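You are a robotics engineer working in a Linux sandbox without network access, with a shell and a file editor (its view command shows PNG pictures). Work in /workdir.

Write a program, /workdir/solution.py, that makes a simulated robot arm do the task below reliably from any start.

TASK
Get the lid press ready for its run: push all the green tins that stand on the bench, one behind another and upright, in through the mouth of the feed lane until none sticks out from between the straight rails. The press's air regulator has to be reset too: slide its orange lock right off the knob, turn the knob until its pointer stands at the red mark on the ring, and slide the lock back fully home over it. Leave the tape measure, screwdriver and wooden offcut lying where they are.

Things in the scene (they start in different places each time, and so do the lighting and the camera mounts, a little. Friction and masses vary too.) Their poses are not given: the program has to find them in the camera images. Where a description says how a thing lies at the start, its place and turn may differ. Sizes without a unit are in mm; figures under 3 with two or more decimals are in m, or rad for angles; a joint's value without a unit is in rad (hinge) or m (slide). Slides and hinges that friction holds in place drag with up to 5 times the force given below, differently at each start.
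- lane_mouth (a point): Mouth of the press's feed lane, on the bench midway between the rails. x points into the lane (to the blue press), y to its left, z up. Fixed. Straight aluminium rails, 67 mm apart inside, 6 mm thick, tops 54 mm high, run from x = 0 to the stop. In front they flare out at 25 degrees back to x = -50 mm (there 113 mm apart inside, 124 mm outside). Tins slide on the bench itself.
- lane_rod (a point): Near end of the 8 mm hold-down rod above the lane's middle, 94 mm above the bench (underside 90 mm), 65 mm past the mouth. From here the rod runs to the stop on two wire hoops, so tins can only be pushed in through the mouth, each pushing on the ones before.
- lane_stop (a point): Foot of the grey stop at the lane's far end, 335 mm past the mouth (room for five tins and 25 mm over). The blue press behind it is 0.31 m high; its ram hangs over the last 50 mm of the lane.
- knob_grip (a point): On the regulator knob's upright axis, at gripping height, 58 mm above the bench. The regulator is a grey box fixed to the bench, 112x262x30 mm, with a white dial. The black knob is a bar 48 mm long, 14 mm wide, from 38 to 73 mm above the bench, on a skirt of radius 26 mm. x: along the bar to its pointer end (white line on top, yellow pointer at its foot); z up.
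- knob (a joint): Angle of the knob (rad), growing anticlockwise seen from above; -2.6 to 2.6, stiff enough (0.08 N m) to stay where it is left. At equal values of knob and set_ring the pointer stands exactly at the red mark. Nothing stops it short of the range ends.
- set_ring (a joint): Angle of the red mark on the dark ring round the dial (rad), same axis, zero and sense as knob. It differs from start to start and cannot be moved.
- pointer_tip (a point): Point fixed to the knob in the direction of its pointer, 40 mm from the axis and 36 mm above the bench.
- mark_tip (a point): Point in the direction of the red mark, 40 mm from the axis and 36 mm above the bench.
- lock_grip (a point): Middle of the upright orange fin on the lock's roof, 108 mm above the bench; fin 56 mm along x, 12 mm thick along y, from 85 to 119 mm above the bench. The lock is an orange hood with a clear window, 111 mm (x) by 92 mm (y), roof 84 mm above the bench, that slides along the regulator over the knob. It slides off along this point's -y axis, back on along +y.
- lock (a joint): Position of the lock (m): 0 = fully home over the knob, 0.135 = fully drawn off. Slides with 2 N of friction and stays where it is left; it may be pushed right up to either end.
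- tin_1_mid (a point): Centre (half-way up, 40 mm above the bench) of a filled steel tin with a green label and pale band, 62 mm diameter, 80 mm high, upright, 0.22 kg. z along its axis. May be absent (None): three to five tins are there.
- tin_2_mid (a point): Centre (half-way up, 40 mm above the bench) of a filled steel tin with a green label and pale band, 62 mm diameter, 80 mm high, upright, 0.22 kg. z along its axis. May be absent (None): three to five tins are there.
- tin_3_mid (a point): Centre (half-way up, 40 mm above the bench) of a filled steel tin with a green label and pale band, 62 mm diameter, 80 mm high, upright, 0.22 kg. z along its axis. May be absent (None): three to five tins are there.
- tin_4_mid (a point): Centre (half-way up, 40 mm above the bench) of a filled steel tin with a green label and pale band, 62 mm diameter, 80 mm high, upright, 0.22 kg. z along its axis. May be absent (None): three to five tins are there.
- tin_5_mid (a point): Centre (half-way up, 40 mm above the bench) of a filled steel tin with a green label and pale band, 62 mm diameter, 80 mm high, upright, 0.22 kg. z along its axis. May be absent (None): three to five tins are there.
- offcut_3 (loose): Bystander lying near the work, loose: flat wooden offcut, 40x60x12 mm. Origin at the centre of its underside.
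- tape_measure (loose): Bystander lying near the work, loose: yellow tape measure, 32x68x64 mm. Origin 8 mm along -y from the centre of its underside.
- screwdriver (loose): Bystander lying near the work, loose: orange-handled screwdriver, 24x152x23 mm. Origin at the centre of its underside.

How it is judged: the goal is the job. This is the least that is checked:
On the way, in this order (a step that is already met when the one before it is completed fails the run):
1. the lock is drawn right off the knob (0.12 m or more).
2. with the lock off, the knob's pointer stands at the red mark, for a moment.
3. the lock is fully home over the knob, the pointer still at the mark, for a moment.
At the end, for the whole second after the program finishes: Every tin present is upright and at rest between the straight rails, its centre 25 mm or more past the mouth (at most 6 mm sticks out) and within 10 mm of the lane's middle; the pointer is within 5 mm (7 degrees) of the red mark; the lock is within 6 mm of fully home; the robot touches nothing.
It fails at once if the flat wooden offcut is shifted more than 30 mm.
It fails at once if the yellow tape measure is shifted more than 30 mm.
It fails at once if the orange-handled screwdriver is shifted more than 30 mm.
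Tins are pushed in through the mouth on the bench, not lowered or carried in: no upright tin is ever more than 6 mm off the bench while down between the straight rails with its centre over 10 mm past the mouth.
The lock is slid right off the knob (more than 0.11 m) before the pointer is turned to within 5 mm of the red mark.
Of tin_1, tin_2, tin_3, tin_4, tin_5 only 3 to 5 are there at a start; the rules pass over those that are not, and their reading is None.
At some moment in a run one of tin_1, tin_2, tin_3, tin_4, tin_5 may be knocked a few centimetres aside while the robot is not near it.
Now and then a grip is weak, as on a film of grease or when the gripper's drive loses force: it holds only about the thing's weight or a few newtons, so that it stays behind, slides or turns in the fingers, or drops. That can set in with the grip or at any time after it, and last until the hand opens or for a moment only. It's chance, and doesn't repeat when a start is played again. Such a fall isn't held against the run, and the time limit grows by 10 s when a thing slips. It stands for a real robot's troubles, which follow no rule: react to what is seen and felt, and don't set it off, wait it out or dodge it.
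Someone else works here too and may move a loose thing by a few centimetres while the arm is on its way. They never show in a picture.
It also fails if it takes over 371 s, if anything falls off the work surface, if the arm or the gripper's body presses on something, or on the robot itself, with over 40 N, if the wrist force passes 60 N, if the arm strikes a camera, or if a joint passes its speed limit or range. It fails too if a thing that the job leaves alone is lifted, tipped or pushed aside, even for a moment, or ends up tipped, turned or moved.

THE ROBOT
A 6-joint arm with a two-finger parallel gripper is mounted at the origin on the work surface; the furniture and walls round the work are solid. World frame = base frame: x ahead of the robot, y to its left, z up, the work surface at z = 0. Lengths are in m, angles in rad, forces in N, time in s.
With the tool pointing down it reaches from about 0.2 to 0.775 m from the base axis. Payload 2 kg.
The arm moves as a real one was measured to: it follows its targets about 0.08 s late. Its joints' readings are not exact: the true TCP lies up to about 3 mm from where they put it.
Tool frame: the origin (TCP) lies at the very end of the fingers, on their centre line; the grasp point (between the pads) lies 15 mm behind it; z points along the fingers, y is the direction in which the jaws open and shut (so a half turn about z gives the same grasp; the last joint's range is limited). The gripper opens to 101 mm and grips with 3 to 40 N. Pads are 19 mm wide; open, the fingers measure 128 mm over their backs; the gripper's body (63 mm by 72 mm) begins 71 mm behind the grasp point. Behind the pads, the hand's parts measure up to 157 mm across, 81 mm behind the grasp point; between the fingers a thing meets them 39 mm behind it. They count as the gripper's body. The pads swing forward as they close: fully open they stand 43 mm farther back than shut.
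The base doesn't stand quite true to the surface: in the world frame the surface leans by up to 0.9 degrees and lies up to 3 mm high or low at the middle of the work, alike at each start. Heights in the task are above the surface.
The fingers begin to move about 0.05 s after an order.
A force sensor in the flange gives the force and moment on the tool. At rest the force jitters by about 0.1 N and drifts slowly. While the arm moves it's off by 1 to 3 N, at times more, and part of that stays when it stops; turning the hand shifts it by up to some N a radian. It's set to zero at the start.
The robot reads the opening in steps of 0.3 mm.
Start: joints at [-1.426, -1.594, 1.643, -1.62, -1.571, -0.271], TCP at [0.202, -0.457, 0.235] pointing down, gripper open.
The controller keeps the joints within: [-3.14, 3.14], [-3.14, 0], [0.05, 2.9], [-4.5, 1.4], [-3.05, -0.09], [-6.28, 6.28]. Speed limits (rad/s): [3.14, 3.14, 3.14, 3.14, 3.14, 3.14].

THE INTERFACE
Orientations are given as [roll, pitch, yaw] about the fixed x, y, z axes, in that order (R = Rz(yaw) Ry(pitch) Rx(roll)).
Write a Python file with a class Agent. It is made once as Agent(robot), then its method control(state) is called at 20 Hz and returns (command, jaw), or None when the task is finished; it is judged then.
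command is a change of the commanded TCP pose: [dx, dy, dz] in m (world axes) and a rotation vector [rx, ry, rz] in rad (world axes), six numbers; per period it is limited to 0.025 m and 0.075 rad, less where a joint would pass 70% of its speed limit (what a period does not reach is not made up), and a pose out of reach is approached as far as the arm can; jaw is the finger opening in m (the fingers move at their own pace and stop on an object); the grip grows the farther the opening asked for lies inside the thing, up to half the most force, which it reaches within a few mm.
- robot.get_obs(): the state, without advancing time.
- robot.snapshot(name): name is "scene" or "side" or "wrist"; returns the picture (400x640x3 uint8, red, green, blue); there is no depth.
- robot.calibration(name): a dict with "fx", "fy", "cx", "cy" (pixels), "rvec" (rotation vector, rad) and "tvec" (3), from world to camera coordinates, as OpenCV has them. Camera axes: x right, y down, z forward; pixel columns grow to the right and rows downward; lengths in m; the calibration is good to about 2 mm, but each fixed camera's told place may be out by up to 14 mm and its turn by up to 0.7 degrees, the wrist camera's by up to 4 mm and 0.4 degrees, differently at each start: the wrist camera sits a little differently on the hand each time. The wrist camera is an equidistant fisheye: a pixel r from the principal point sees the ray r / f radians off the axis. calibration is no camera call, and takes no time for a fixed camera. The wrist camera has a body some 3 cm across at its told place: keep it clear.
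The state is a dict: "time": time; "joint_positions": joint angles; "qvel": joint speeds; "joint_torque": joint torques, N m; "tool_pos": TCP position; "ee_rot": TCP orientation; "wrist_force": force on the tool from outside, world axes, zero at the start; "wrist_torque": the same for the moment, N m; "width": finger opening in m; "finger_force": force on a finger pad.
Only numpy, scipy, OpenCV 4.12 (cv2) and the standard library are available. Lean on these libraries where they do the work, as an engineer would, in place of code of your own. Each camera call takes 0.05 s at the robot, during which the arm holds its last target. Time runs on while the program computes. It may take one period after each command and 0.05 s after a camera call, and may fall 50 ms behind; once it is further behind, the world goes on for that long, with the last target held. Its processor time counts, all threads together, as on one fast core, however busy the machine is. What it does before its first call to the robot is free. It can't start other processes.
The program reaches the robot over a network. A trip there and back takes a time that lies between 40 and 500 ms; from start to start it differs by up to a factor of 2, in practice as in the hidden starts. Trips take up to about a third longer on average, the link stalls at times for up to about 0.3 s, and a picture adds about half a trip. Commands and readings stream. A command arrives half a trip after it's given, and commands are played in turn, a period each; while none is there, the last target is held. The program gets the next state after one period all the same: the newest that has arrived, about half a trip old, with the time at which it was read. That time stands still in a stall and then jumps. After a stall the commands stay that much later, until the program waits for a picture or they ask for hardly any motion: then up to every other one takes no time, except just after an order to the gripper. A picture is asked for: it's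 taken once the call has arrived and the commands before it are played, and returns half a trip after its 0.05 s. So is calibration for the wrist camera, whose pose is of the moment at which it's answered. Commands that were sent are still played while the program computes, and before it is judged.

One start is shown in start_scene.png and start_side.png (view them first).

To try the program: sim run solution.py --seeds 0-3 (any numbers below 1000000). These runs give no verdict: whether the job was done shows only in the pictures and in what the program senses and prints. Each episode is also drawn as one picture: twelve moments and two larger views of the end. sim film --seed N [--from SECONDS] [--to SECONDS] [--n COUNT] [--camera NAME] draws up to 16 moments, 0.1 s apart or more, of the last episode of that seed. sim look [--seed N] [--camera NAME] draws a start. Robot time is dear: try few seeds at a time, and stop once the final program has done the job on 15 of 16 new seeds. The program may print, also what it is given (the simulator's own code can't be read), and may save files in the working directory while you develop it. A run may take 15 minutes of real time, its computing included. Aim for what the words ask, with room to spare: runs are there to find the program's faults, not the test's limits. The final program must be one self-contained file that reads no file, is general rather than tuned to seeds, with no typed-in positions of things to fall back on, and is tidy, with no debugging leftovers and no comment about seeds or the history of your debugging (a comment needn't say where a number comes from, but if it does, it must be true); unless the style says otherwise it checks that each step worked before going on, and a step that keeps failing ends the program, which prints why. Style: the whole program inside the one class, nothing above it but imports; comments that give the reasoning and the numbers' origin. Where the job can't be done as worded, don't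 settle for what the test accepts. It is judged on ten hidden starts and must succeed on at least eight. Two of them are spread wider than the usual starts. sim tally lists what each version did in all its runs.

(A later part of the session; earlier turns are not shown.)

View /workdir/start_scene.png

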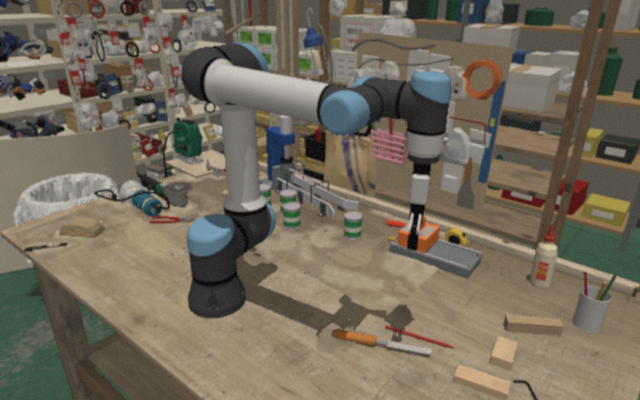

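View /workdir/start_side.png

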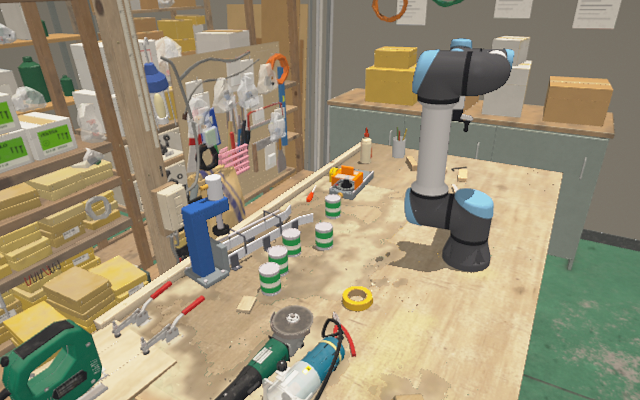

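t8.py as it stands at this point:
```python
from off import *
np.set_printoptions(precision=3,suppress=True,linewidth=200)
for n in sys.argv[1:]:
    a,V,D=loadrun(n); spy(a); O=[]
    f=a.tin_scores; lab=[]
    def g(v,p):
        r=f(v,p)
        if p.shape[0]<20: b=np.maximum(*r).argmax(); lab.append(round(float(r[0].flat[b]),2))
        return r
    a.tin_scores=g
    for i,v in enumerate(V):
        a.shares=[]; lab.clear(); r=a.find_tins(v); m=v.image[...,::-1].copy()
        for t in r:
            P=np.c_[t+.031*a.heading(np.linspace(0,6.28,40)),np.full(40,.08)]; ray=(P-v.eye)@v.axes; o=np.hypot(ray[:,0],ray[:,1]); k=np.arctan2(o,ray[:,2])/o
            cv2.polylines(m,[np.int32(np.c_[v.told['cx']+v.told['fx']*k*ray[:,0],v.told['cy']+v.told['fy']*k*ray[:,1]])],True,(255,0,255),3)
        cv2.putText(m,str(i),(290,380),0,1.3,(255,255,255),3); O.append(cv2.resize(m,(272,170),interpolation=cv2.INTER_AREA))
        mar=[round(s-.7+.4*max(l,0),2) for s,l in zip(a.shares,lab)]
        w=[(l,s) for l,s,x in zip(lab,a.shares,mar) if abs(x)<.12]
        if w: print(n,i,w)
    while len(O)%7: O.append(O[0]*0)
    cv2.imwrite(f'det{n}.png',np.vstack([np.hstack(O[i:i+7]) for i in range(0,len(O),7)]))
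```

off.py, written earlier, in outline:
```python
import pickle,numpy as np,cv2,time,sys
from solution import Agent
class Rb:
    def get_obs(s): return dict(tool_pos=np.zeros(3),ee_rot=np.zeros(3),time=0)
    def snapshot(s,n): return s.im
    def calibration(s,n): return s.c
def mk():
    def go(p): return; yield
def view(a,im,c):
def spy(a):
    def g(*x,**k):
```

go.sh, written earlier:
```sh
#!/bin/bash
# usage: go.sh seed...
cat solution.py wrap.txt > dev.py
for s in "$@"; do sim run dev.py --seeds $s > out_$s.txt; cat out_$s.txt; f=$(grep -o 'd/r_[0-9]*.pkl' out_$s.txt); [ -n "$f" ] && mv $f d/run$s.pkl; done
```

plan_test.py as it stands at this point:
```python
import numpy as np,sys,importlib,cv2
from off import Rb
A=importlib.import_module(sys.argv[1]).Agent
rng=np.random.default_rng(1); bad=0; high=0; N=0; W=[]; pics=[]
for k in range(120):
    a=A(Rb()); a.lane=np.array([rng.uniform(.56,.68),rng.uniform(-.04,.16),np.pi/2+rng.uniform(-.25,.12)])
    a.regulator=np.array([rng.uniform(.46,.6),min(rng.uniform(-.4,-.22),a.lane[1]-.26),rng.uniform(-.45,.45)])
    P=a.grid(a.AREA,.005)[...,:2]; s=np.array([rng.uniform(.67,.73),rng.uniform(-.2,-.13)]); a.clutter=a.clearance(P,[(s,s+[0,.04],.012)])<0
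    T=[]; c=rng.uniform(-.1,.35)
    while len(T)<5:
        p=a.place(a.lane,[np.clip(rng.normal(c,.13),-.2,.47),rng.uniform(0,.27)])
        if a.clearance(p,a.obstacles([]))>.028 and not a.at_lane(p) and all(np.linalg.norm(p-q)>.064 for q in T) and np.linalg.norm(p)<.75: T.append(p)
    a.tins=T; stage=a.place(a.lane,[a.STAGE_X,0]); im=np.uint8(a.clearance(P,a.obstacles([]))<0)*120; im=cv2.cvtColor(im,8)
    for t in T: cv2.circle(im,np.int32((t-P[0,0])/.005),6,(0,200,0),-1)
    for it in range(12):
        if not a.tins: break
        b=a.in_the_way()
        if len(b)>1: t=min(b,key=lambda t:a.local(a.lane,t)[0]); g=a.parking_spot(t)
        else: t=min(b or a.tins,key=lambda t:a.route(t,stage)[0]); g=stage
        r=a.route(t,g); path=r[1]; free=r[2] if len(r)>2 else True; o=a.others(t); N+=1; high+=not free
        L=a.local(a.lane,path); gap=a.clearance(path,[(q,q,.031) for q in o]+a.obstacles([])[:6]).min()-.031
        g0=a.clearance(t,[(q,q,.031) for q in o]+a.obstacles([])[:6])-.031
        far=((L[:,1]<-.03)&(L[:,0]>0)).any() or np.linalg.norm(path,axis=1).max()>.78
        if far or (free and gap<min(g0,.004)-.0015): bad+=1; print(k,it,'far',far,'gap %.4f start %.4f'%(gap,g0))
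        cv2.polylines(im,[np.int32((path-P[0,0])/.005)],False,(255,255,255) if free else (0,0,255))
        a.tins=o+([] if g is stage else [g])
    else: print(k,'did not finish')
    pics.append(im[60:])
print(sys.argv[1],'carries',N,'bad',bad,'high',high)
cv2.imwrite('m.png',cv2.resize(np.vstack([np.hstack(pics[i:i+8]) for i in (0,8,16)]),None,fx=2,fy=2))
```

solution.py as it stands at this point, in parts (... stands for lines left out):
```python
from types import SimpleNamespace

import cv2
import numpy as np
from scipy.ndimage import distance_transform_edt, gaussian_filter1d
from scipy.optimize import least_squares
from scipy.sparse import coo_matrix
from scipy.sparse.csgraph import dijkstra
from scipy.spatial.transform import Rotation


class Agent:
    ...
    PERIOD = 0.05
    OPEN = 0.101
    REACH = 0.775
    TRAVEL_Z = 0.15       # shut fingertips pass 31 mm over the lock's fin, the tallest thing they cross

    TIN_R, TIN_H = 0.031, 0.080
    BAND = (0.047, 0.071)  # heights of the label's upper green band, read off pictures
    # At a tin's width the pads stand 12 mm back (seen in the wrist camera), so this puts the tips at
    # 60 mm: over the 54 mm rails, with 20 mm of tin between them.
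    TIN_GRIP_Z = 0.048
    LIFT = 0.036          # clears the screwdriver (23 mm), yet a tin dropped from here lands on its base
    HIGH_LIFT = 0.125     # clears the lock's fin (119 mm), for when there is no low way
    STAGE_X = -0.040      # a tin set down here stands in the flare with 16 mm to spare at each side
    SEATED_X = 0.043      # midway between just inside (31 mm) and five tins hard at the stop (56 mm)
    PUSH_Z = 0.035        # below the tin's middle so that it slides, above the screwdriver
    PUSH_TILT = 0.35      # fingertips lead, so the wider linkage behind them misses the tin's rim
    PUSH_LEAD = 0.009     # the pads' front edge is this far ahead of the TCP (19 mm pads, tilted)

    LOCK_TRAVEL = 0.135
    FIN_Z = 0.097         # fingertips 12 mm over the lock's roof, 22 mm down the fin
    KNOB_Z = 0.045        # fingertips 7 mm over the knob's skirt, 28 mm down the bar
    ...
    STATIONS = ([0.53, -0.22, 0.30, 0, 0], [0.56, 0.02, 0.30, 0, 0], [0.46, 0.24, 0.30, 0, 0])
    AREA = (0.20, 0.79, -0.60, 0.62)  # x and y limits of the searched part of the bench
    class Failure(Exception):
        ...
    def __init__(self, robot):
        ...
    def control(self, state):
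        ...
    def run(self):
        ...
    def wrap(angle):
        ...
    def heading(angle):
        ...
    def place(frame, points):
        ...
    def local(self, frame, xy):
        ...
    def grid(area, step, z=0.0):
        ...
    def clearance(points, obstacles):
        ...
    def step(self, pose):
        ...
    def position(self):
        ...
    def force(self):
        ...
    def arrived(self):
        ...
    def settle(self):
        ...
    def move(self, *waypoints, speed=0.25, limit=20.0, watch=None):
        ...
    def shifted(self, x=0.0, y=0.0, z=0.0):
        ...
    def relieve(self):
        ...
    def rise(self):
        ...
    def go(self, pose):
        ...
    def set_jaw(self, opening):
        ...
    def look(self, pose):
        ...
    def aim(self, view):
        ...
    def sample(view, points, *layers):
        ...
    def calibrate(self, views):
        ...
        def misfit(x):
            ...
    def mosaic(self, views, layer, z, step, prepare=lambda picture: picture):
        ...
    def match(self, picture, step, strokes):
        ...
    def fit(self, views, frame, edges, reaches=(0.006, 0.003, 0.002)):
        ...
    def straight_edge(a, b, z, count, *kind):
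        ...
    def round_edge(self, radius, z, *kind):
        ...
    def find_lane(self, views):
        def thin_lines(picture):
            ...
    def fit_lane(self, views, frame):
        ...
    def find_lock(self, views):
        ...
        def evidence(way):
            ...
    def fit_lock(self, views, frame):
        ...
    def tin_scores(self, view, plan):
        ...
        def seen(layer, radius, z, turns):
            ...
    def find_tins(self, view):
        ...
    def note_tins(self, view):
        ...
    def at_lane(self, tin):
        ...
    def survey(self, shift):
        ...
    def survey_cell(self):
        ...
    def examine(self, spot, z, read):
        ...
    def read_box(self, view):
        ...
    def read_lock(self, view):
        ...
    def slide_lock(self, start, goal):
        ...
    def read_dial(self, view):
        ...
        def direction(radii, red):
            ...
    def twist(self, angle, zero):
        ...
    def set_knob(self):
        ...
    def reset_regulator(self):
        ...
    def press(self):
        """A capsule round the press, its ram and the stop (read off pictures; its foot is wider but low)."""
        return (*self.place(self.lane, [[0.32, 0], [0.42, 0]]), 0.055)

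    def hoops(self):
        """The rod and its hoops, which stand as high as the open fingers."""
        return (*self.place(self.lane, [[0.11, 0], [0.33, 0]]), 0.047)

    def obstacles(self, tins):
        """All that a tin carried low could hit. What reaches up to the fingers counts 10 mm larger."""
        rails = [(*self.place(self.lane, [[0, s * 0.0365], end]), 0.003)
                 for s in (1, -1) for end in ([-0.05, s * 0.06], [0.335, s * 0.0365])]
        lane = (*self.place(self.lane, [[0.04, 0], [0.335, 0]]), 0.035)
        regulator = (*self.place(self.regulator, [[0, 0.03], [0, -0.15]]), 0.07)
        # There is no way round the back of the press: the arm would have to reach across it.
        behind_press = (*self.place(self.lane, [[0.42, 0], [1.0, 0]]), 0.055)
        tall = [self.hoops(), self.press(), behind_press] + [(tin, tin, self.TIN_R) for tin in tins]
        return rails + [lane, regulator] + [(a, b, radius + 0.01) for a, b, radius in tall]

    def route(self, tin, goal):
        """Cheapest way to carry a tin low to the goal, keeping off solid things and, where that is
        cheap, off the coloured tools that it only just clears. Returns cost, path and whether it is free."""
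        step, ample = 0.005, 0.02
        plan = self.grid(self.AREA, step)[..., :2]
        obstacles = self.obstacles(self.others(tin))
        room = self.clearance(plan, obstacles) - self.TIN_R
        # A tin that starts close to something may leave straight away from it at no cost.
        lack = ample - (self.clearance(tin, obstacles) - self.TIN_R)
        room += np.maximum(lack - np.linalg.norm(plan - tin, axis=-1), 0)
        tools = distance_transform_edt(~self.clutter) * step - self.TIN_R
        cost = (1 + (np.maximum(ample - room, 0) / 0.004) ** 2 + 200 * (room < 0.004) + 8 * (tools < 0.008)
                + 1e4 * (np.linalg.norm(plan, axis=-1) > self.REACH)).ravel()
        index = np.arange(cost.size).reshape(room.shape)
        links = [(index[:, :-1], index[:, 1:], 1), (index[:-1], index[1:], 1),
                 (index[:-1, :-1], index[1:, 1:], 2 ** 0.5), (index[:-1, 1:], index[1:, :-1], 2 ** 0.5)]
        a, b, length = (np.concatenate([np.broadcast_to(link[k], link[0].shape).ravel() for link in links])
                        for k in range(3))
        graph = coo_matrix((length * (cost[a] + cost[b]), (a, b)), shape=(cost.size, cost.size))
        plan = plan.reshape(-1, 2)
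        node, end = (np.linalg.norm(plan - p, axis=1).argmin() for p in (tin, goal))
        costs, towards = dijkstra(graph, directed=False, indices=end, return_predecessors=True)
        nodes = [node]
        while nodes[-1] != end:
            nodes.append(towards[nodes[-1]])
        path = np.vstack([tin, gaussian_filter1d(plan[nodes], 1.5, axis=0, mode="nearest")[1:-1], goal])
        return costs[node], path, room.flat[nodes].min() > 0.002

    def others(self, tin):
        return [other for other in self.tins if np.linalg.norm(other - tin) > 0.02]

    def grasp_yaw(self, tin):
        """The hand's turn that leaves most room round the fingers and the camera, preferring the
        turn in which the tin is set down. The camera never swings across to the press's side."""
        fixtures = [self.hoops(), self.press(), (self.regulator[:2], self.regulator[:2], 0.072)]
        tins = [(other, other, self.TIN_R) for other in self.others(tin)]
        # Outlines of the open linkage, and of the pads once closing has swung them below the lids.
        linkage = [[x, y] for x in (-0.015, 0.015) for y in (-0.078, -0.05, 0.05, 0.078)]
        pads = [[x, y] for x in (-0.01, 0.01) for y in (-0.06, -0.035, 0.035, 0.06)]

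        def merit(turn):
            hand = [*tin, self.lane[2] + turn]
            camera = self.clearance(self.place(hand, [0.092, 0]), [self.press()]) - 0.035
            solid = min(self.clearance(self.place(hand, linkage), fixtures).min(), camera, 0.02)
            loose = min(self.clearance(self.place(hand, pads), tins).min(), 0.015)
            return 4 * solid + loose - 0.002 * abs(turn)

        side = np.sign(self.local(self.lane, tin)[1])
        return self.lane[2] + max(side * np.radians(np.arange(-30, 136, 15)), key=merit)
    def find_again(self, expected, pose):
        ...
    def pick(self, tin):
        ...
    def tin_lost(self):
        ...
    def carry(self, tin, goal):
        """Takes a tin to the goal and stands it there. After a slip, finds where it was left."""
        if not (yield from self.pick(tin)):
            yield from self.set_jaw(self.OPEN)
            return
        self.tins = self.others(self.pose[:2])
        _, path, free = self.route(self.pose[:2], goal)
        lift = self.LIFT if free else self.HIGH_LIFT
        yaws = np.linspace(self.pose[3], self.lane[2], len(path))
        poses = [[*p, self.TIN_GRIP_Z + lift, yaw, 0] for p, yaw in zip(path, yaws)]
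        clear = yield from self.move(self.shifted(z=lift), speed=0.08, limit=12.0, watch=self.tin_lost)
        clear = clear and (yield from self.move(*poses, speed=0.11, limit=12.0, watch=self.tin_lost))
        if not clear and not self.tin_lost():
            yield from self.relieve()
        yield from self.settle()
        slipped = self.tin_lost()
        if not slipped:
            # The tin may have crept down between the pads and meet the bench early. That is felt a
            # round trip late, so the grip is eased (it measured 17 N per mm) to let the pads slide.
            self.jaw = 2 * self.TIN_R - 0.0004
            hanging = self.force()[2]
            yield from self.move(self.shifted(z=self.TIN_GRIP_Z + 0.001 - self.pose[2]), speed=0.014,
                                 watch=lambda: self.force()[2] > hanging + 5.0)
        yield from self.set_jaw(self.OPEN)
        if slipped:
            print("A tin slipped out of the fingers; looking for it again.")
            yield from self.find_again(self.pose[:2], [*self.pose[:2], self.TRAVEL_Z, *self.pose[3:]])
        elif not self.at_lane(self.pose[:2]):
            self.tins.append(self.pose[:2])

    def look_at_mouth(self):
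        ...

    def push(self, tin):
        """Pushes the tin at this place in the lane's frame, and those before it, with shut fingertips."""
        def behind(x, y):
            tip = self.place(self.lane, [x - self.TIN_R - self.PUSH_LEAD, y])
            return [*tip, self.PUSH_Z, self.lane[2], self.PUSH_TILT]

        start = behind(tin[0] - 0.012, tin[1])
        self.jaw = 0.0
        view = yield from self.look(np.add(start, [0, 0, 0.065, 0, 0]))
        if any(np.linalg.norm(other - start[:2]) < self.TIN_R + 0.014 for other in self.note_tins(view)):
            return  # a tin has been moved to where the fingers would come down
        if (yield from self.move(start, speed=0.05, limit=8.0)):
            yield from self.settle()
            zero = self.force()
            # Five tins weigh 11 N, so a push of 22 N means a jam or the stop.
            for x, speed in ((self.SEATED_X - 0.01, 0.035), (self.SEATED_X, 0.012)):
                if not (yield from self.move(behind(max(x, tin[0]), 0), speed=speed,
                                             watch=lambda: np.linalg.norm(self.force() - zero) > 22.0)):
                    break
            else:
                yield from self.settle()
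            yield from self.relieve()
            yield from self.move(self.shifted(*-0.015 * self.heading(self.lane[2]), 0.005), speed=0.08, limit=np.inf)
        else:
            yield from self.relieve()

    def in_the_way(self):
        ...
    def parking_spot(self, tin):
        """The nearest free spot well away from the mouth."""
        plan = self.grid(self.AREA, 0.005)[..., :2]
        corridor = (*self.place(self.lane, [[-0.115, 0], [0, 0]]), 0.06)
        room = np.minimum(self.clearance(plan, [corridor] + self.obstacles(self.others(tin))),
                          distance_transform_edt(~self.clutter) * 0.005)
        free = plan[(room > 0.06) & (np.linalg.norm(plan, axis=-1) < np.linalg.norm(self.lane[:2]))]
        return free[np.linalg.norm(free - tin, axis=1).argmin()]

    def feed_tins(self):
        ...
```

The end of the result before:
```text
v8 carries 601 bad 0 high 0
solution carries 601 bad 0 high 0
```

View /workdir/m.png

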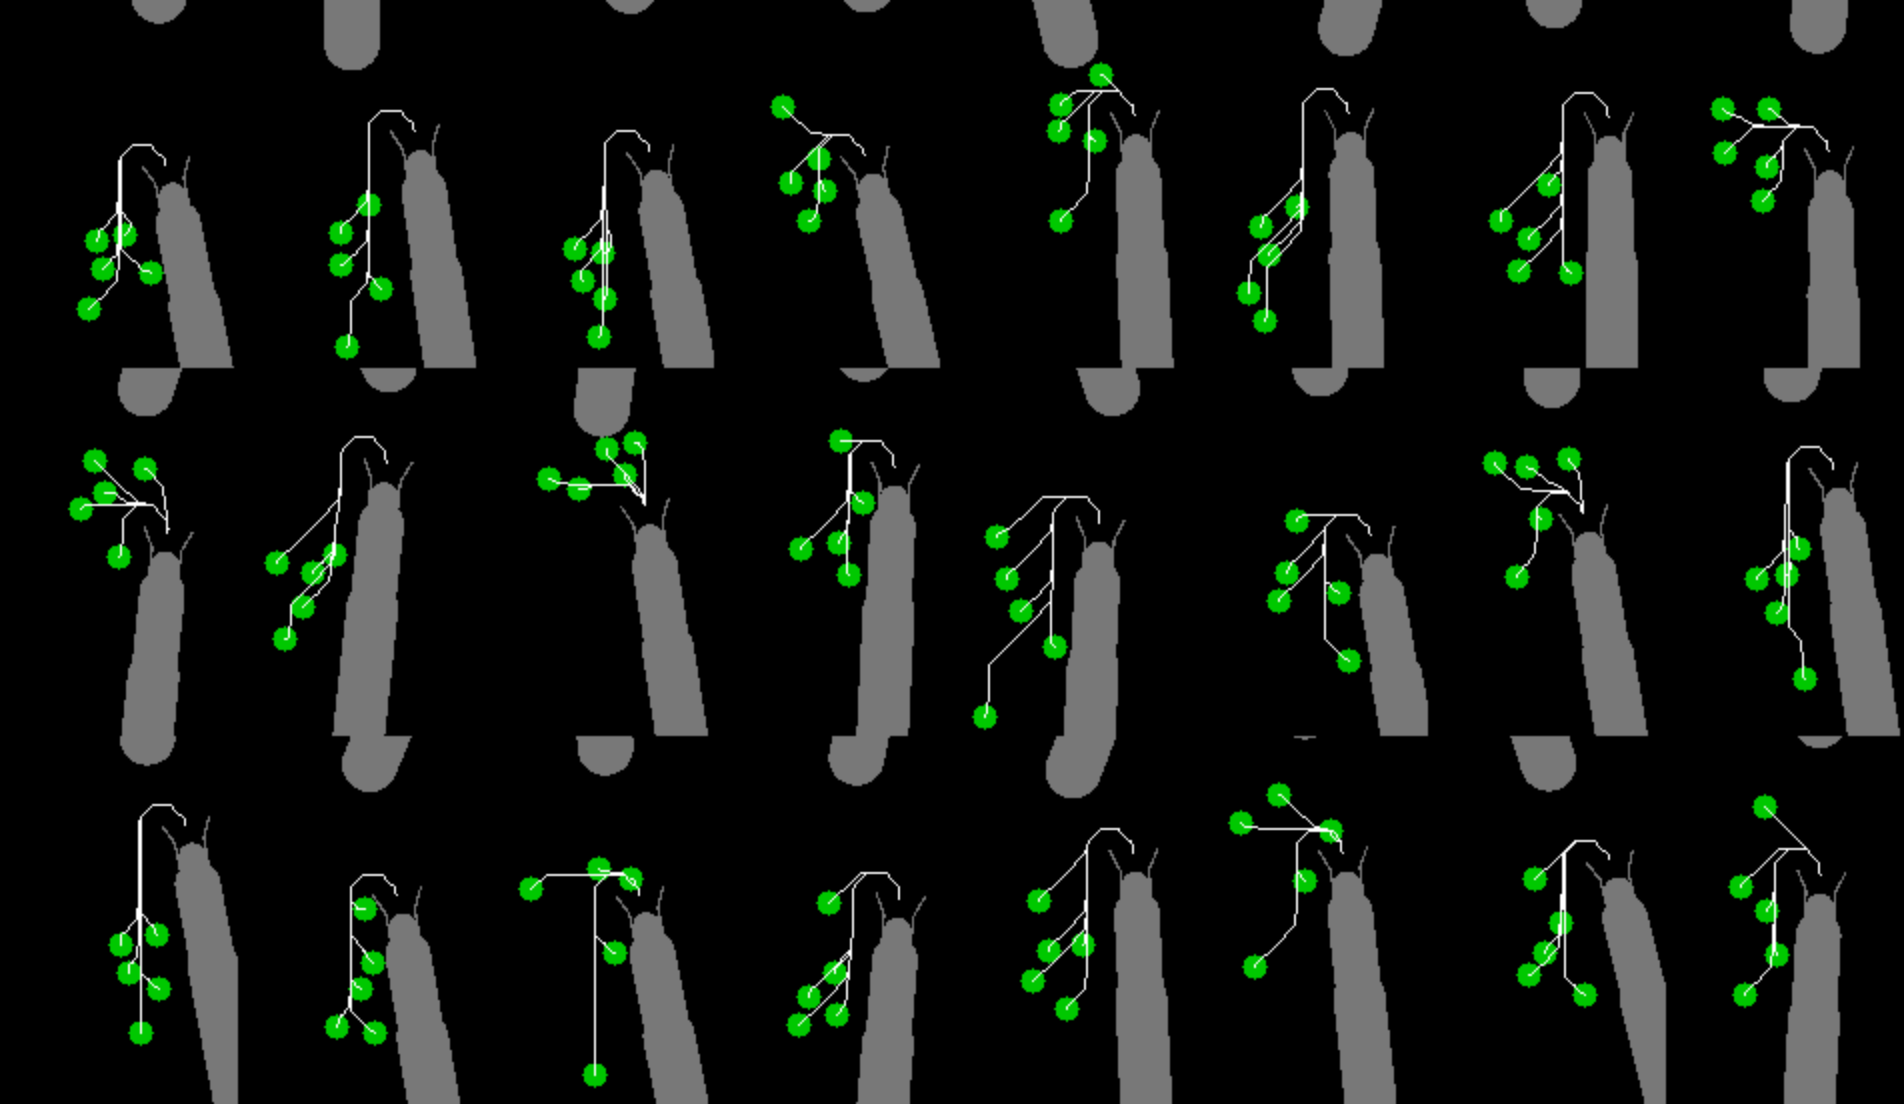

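```bash
cd /workdir; cat >> wrap.txt <<'E'
    def carry(s,t,g):
        s.say('carry',t,'list',np.ravel(s.tins),'costs',[(int(r[0]),bool(r[2])) for r in [s.route(x,g) for x in s.tins]])
        yield from super().carry(t,g)
E
./go.sh 201; python3 t8.py 201
```

View /workdir/det201.png

```text
seed 201: ran (261.22 s, 12.22 s of it while the program computed)
  peaks (forces smoothed over 0.04 s; joint_speed as a share of its limit): {'wrist_N': 25.92, 'joint_speed': 0.46}; upsets: ['tin_3 knocked at 10.8 s']
  printed:
    16.1 cal [ 0.0006 -0.0002 -0.0004 -0.0001 -0.0019 -0.0078] [ 0.0004 -0.0113  0.    ] [ 0.      0.     -0.0088] bias [-1.2078 -0.3826  0.    ] 
     lane [0.5898 0.0406 1.4883] reg [ 0.549  -0.1618  0.1938] tins [0.4951 0.0761 0.4564 0.0022 0.3817 0.1925 0.4953 0.3101 0.4232 0.4427]
    21.5 read_box v6 0.547 -0.1517 0.1938
    23.1 read_lock v7 0.0106 [ 0.549  -0.1621]
    32.0   cut [ 0.5741 -0.2898  0.097   0.1938  0.    ] F [-7.2 13.   9.7] w 0.0162 0.004
    33.8 read_lock v8 0.1351 [ 0.5729 -0.2842]
    Lock at 135.1 mm.
    36.0 read_dial v9 -1.2332 0.2003
    47.3 read_dial v10 0.196 0.2016
    Pointer -0.3 degrees from the mark.
    49.4 read_lock v11 0.135 [ 0.5729 -0.2842]
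    58.9   cut [ 0.5458 -0.1461  0.097   0.1938  0.    ] F [  8.  -15.9  -9.6] w 0.0162 0.004
    60.7 read_lock v12 0.0 [ 0.5471 -0.1517]
    Lock at 0.0 mm.
    63.4 mouth v13 None left 5
    63.4 carry [0.4562 0.0023] list [0.4944 0.0766 0.4562 0.0023 0.3819 0.1932 0.4953 0.3101 0.4232 0.4427] costs [(1206, True), (1119, True), (1203, True), (1322, True), (1335, True)]
    70.2 pick [0.4562 0.0023] [0.4567 0.0023 0.048  1.4883] True 0.0613 21.1
    86.1 mouth v16 [-0.0403  0.0007] left 4
    97.6 mouth v18 [0.0422 0.0004] left 4
    97.6 carry [0.4943 0.0767] list [0.4943 0.0767 0.3819 0.1932 0.4953 0.3101 0.4232 0.4427] costs [(1155, True), (1198, True), (1322, True), (1335, True)]
    104.5 pick [0.4943 0.0767] [0.4947 0.0762 0.048  1.4883] True 0.0613 21.5
    121.3 mouth v21 [-0.0401  0.0005] left 3
    132.8 mouth v23 [0.0421 0.0004] left 3
    132.8 carry [0.3819 0.1932] list [0.3819 0.1932 0.4953 0.3101 0.4232 0.4427] costs [(1198, True), (1249, True), (1335, True)]
    140.3 pick [0.3819 0.1932] [0.3813 0.1925 0.048  1.4883] True 0.0613 21.1
    158.0 mouth v26 [-0.0399  0.0007] left 2
    169.6 mouth v28 [0.0419 0.0004] left 2
    169.6 carry [0.4948 0.311 ] list [0.4948 0.311  0.4232 0.4427] costs [(1249, True), (1298, True)]
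    177.0 pick [0.4948 0.311 ] [0.4953 0.3109 0.048  2.7973] True 0.0613 22.9
    196.1 mouth v31 [-0.0395  0.0004] left 1
    207.5 mouth v33 [0.0419 0.0003] left 1
    207.5 carry [0.4234 0.4431] list [0.4234 0.4431] costs [(1292, True)]
    215.5 pick [0.4234 0.4431] [0.4236 0.4425 0.048  1.4883] True 0.0613 23.2
    235.3 mouth v36 [-0.0393  0.0007] left 0
    247.0 mouth v38 [0.0417 0.0003] left 0
    258.7 mouth v42 [0.0418 0.0004] left 0
    5 tins in the lane, the last with its centre 42 mm past the mouth.
    LOG d/r_1799226672.pkl
seed 201 drawn, picture: /workdir/pics/film_19_201.png
1 run
201 15 [(0.0, 0.81)]
201 39 [(0.67, 0.51), (0.68, 0.34)]
201 40 [(0.66, 0.37), (0.76, 0.31), (0.6, 0.42)]
201 41 [(0.6, 0.38)]
```

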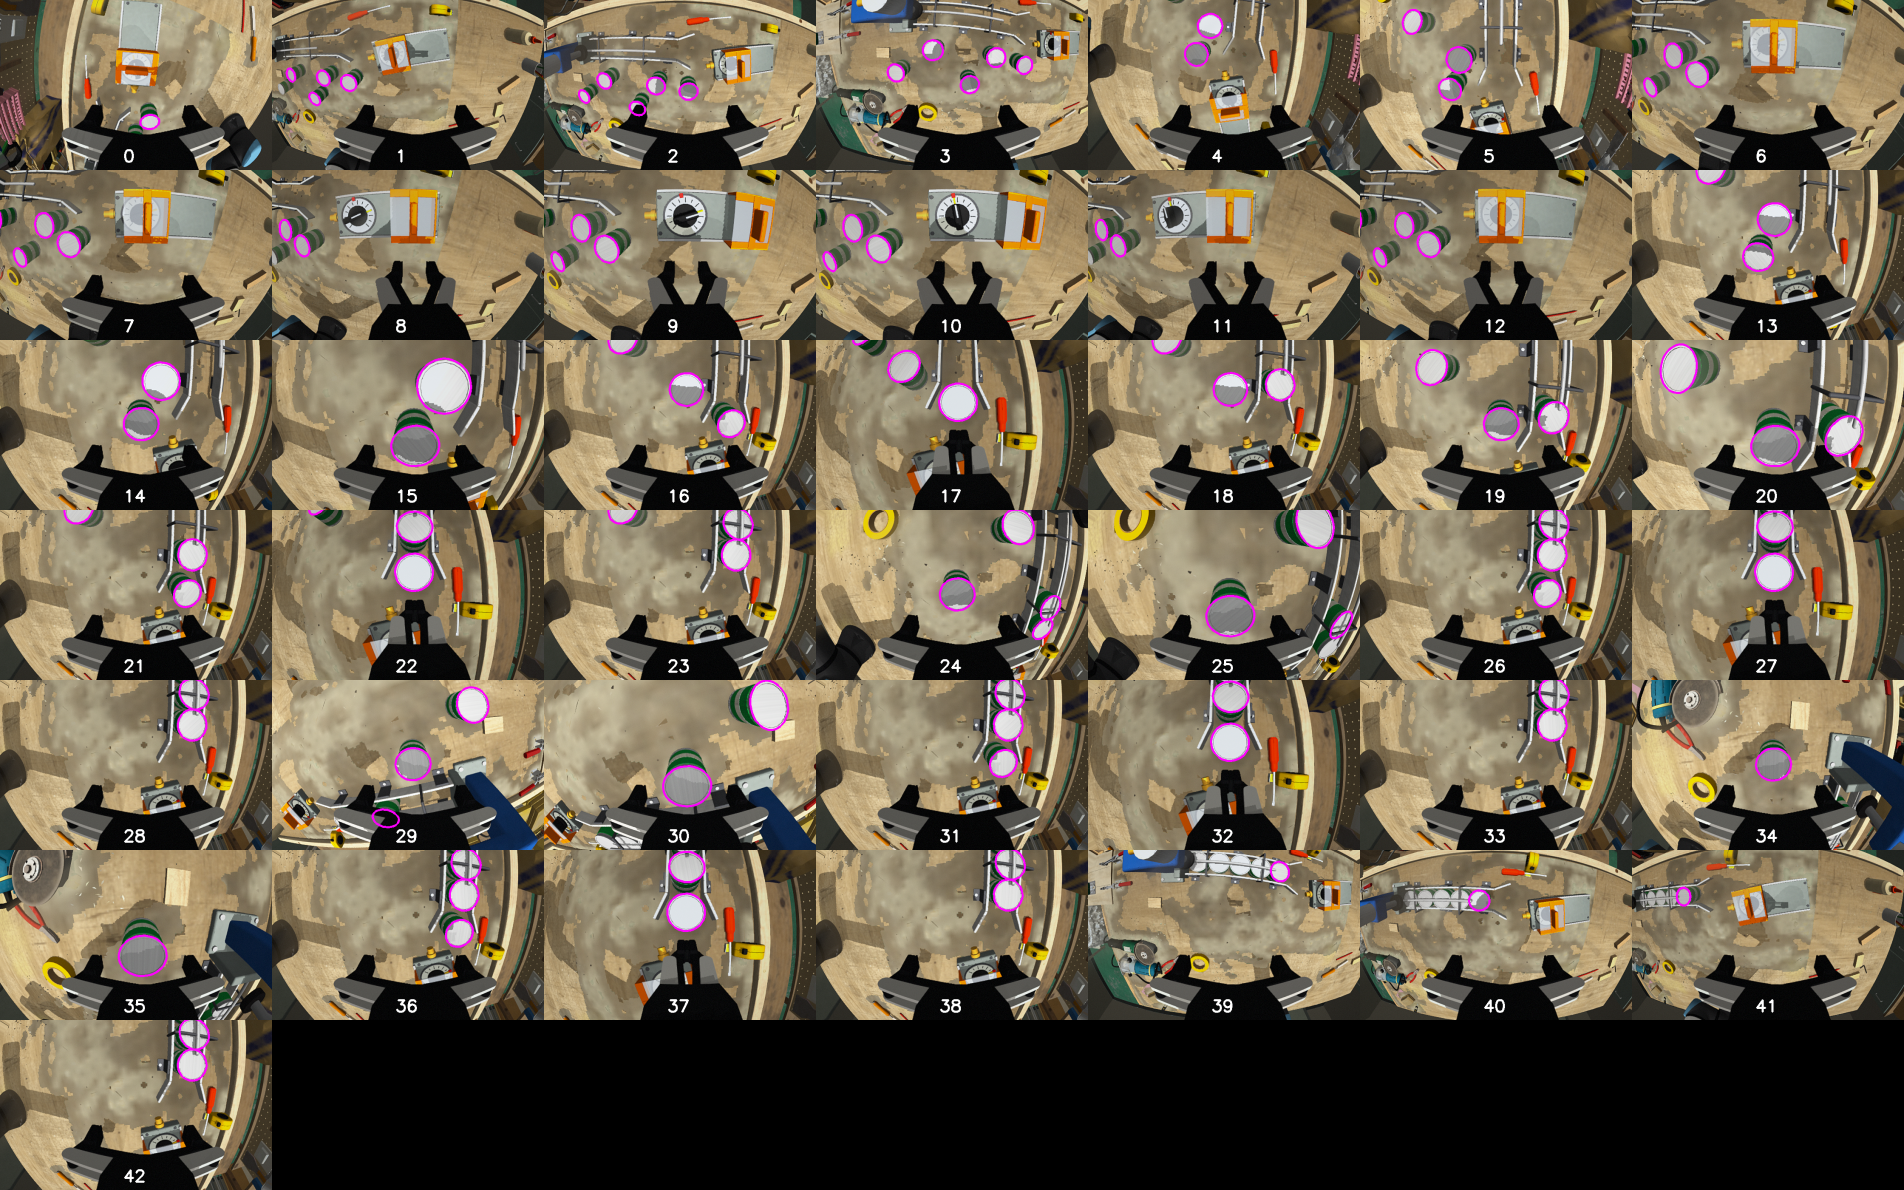

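```bash
cd /workdir; sim tally | tail -1; python3 - <<'E'
t=open('solution.py').read()
def rep(a,b):
    global t
    assert t.count(a)==1,(t.count(a),a)
    t=t.replace(a,b)
def between(a,b,new):
    global t
    i=t.index(a); j=t.index(b,i); t=t[:i]+new+t[j:]
rep("    HIGH_LIFT = 0.125     # clears the lock's fin (119 mm), for when there is no low way\n","")
rep("distance_transform_edt, gaussian_filter1d","distance_transform_edt, gaussian_filter1d, maximum_filter1d")
rep("PUSH_Z = 0.035        # below the tin's middle so that it slides, above the screwdriver","PUSH_Z = 0.041        # at the tin's middle so that it slides, yet over the regulator's box and the tools")
rep("behind(tin[0] - 0.012, tin[1])","behind(tin[0] - 0.009, tin[1])")
rep("np.add(start, [0, 0, 0.065, 0, 0])","np.add(start, [0, 0, 0.06, 0, 0])")
rep("< self.TIN_R + 0.014 for other","< self.TIN_R + 0.012 for other")
between("    def obstacles(self","    def others",'''    def obstacles(self, tins):
        """All that a carried tin could hit, as {height of the top: capsules}. What reaches up to the
        fingers counts 10 mm larger. The lane and the regulator run on to the edge of the bench, so that
        no way leads round behind them, where the arm would be out of reach or among the tools."""
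        def capsules(frame, *parts):
            return [(*self.place(frame, [a, b]), radius) for a, b, radius in parts]

        def grown(parts):
            return [(a, b, radius + 0.01) for a, b, radius in parts]

        rails = [((0, s * 0.0365), end, 0.003) for s in (1, -1) for end in ((-0.05, s * 0.06), (0.335, s * 0.0365))]
        box = [((-0.048, 0.052), (0.048, 0.052), 0.01), ((0, 0), (0, -1.0), 0.058)]
        hood = [((-0.04, 0.03), (0.04, 0.03), 0.018), ((0, -0.01), (0, -0.03), 0.056)]
        return {0.034: capsules(self.regulator, *box),
                0.054: capsules(self.lane, *rails),
                0.080: grown([(tin, tin, self.TIN_R) for tin in tins])
                + capsules(self.lane, ((0.04, 0), (0.335, 0), 0.035)),
                0.084: capsules(self.regulator, *hood),
                0.119: grown([self.hoops(), self.press()] + capsules(self.lane, ((0.42, 0), (1.0, 0), 0.055))
                             + capsules(self.regulator, ((-0.022, 0), (0.022, 0), 0.006)))}

    def route(self, tin, goal):
        """Cheapest way to carry a tin to the goal, keeping off solid things and, where that is cheap,
        off the coloured tools that it only just clears. Returns its cost and its points (x, y, lift):
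        the tin stays low, where a drop does no harm, and rises only over a gap too narrow for it."""
        step, ample = 0.005, 0.02
        plan = self.grid(self.AREA, step)[..., :2]
        obstacles = self.obstacles(self.others(tin))
        # A tin that starts close to something may leave straight away from it at no cost.
        lack = ample + self.TIN_R - self.clearance(tin, sum(obstacles.values(), []))
        grace = np.maximum(lack - np.linalg.norm(plan - tin, axis=-1), 0)
        rooms = {top: self.clearance(plan, parts) - self.TIN_R + grace for top, parts in obstacles.items()}
        room = np.min(list(rooms.values()), axis=0)
        lifts = np.max([np.where(gap < 0.005, top + 0.012, self.LIFT) for top, gap in rooms.items()], axis=0)
        tools = distance_transform_edt(~self.clutter) * step - self.TIN_R
        cost = (1 + (np.maximum(ample - room, 0) / 0.004) ** 2 + 4000 * (lifts - self.LIFT) + 8 * (tools < 0.008)
                + 1e4 * (np.linalg.norm(plan, axis=-1) > self.REACH)).ravel()
        index = np.arange(cost.size).reshape(room.shape)
        links = [(index[:, :-1], index[:, 1:], 1), (index[:-1], index[1:], 1),
                 (index[:-1, :-1], index[1:, 1:], 2 ** 0.5), (index[:-1, 1:], index[1:, :-1], 2 ** 0.5)]
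        a, b, length = (np.concatenate([np.broadcast_to(link[k], link[0].shape).ravel() for link in links])
                        for k in range(3))
        graph = coo_matrix((length * (cost[a] + cost[b]), (a, b)), shape=(cost.size, cost.size))
        plan = plan.reshape(-1, 2)
        node, end = (np.linalg.norm(plan - p, axis=1).argmin() for p in (tin, goal))
        costs, towards = dijkstra(graph, directed=False, indices=end, return_predecessors=True)
        nodes = [node]
        while nodes[-1] != end:
            nodes.append(towards[nodes[-1]])
        # Rising 6 cells early leaves the full height in place after smoothing.
        path = gaussian_filter1d(np.c_[plan[nodes], maximum_filter1d(lifts.flat[nodes], 13)], 1.5, axis=0, mode="nearest")
        path[0, :2], path[-1, :2] = tin, goal
        return costs[node], path

''')
rep('''        path = gaussian_filter1d(np.c_[plan[nodes], maximum_filter1d(lifts.flat[nodes], 13)], 1.5, axis=0, mode="nearest")
''','''        path = np.c_[plan[nodes], maximum_filter1d(lifts.flat[nodes], 13)]
        path = gaussian_filter1d(path, 1.5, axis=0, mode="nearest")
''')
rep("        _, path, free = self.route(self.pose[:2], goal)\n        lift = self.LIFT if free else self.HIGH_LIFT\n","        _, path = self.route(self.pose[:2], goal)\n")
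rep("[[*p, self.TIN_GRIP_Z + lift, yaw, 0] for p, yaw in zip(path, yaws)]","[[x, y, self.TIN_GRIP_Z + lift, yaw, 0] for (x, y, lift), yaw in zip(path, yaws)]")
rep("self.move(self.shifted(z=lift), speed=0.08","self.move(poses[0], speed=0.08")
rep('''        room = np.minimum(self.clearance(plan, [corridor] + self.obstacles(self.others(tin))),
                          distance_transform_edt(~self.clutter) * 0.005)''','''        solid = sum(self.obstacles(self.others(tin)).values(), [corridor])
        room = np.minimum(self.clearance(plan, solid), distance_transform_edt(~self.clutter) * 0.005)''')
open('solution.py','w').write(t)
w=open('wrap.txt').read().replace("(int(r[0]),bool(r[2]))","(int(r[0]),len(r[1]),round(float(r[1][:,2].max()),3))"); open('wrap.txt','w').write(w)
E
cat > plan_test.py <<'E'
import numpy as np,sys,cv2
from off import Rb,loadrun
from solution import Agent as A
rng=np.random.default_rng(1); bad=0; high=0; N=0; pics=[]; longest=0
for k in range(140):
    a=A(Rb()); a.lane=np.array([rng.uniform(.56,.68),rng.uniform(-.04,.16),np.pi/2+rng.uniform(-.25,.12)])
    a.regulator=np.r_[a.place(a.lane,[-rng.uniform(.165,.25),rng.uniform(0,.13)]),rng.uniform(-.45,.45)]
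    P=a.grid(a.AREA,.005)[...,:2]; s=np.array([rng.uniform(.67,.73),rng.uniform(-.2,-.13)]); a.clutter=a.clearance(P,[(s,s+[0,.04],.012)])<0
    T=[]; c=rng.uniform(-.1,.35); O=sum(a.obstacles([]).values(),[])
    while len(T)<5:
        p=a.place(a.lane,[np.clip(rng.normal(c,.13),-.2,.47),rng.uniform(0,.27)])
        if a.clearance(p,O)>.032 and not a.at_lane(p) and all(np.linalg.norm(p-q)>.064 for q in T) and np.linalg.norm(p)<.75: T.append(p)
    if k==0:
        b,V,D=loadrun(201); a.lane,a.regulator=b.lane,b.regulator; a.clutter=b.mosaic(V[:6],'warm',.015,.005)>.6; T=b.find_tins(V[3]); O=sum(a.obstacles([]).values(),[])
    a.tins=T; stage=a.place(a.lane,[a.STAGE_X,0]); im=cv2.cvtColor(np.uint8(a.clearance(P,O)<0)*120,8); im[a.clutter]=(0,140,255)
    for t in T: cv2.circle(im,np.int32((t-P[0,0])/.005),6,(0,200,0),-1)
    for it in range(12):
        if not a.tins: break
        b=a.in_the_way()
        if len(b)>1: t=min(b,key=lambda t:a.local(a.lane,t)[0]); g=a.parking_spot(t)
        else: t=min(b or a.tins,key=lambda t:a.route(t,stage)[0]); g=stage
        cost,path=a.route(t,g); o=a.others(t); N+=1; high+=path[:,2].max()>.04; xy=path[:,:2]
        L=a.local(a.lane,xy); far=(L[:,1]<-.06).any() or np.linalg.norm(xy,axis=1).max()>.78 or (a.local(a.regulator,xy)[:,1]<min(-.1,a.local(a.regulator,t)[1]-.03)).any()
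        for top,parts in a.obstacles(o).items():
            gap=a.clearance(xy,parts)-.031; low=path[:,2]<top+.008
            if low.any() and gap[low].min()<min(gap[0],.003)-.0015-(.008 if top in(.08,.119) else 0): bad+=1; print(k,it,top,gap[low].min().round(4),gap[0].round(4))
        if far: bad+=1; print(k,it,'far')
        if k==0: print('201:',int(cost),len(path),path[:,2].max().round(3))
        for p,q in zip(path,path[1:]): cv2.line(im,np.int32((p[:2]-P[0,0])/.005),np.int32((q[:2]-P[0,0])/.005),(255,255,255) if p[2]<.04 else (0,0,255))
        a.tins=o+([] if g is stage else [g])
    else: print(k,'did not finish')
    pics.append(im[50:220])
print('carries',N,'bad',bad,'raised',high)
cv2.imwrite('m.png',cv2.resize(np.vstack([np.hstack(pics[i:i+8]) for i in (0,8,16)]),None,fx=2,fy=2))
E
python3 plan_test.py &
for s in $(seq 1000 1119); do sim look --seed $s --camera wrist; done > looks2.txt; wait
cat > dist.py <<'E'
from off import *
L,T=pickle.load(open('d/e0.pkl','rb')); c=L[0][2]; R=[]
for k,l in enumerate(open('looks2.txt')):
    a=mk(); a.bench_rot=__import__('solution').Rotation.from_rotvec([0,-.0113,0]); a.bench_origin=np.array([0,0,-.007])
    v=view(a,cv2.imread(l.split()[-1])[...,::-1].copy(),c)
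    try: lane=a.find_lane([v])
    except a.Failure: continue
    m=a.mosaic([v],'warm',.06,.004)>.5; m=cv2.morphologyEx(np.uint8(m),cv2.MORPH_CLOSE,np.ones((15,15))); m=cv2.morphologyEx(m,cv2.MORPH_OPEN,np.ones((17,17)))
    if not m.any() or abs(lane[2]-1.5)>.4: continue
    p=a.grid(a.AREA,.004)[m>0][:,:2].mean(0); R.append([1000+k,*lane,*p,*a.local(lane,p)])
R=np.array(R); np.set_printoptions(precision=3,suppress=True,linewidth=150); print(len(R)); print(R.min(0),R.max(0)); print(R[np.argsort(np.hypot(R[:,6],R[:,7]))[:10]])
E
python3 dist.py
```

View /workdir/m.png

```text
The program as it stands hasn't run.
201: 435 32 0.036
201: 477 54 0.036
201: 523 70 0.036
201: 561 94 0.036
201: 618 121 0.036
carries 700 bad 0 raised 246
11
[1007.       0.425   -0.329    1.164    0.382   -0.361   -0.295   -0.113] [1096.       0.651   -0.008    1.879    0.598   -0.172    0.022    0.239]
[[1007.       0.566   -0.237    1.706    0.598   -0.261   -0.028   -0.029]
 [1027.       0.545   -0.272    1.879    0.585   -0.295   -0.035   -0.031]
 [1012.       0.526   -0.329    1.861    0.572   -0.355   -0.038   -0.037]
 [1074.       0.537   -0.328    1.873    0.582   -0.361   -0.045   -0.033]
 [1050.       0.631   -0.231    1.166    0.581   -0.257   -0.043    0.036]
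 [1039.       0.619   -0.2      1.164    0.568   -0.172    0.005    0.058]
 [1064.       0.425   -0.289    1.731    0.444   -0.345   -0.059   -0.01 ]
 [1091.       0.468   -0.203    1.188    0.581   -0.225    0.022   -0.113]
 [1096.       0.595   -0.02     1.576    0.47    -0.312   -0.291    0.126]
 [1068.       0.634   -0.008    1.483    0.382   -0.227   -0.241    0.232]]
```

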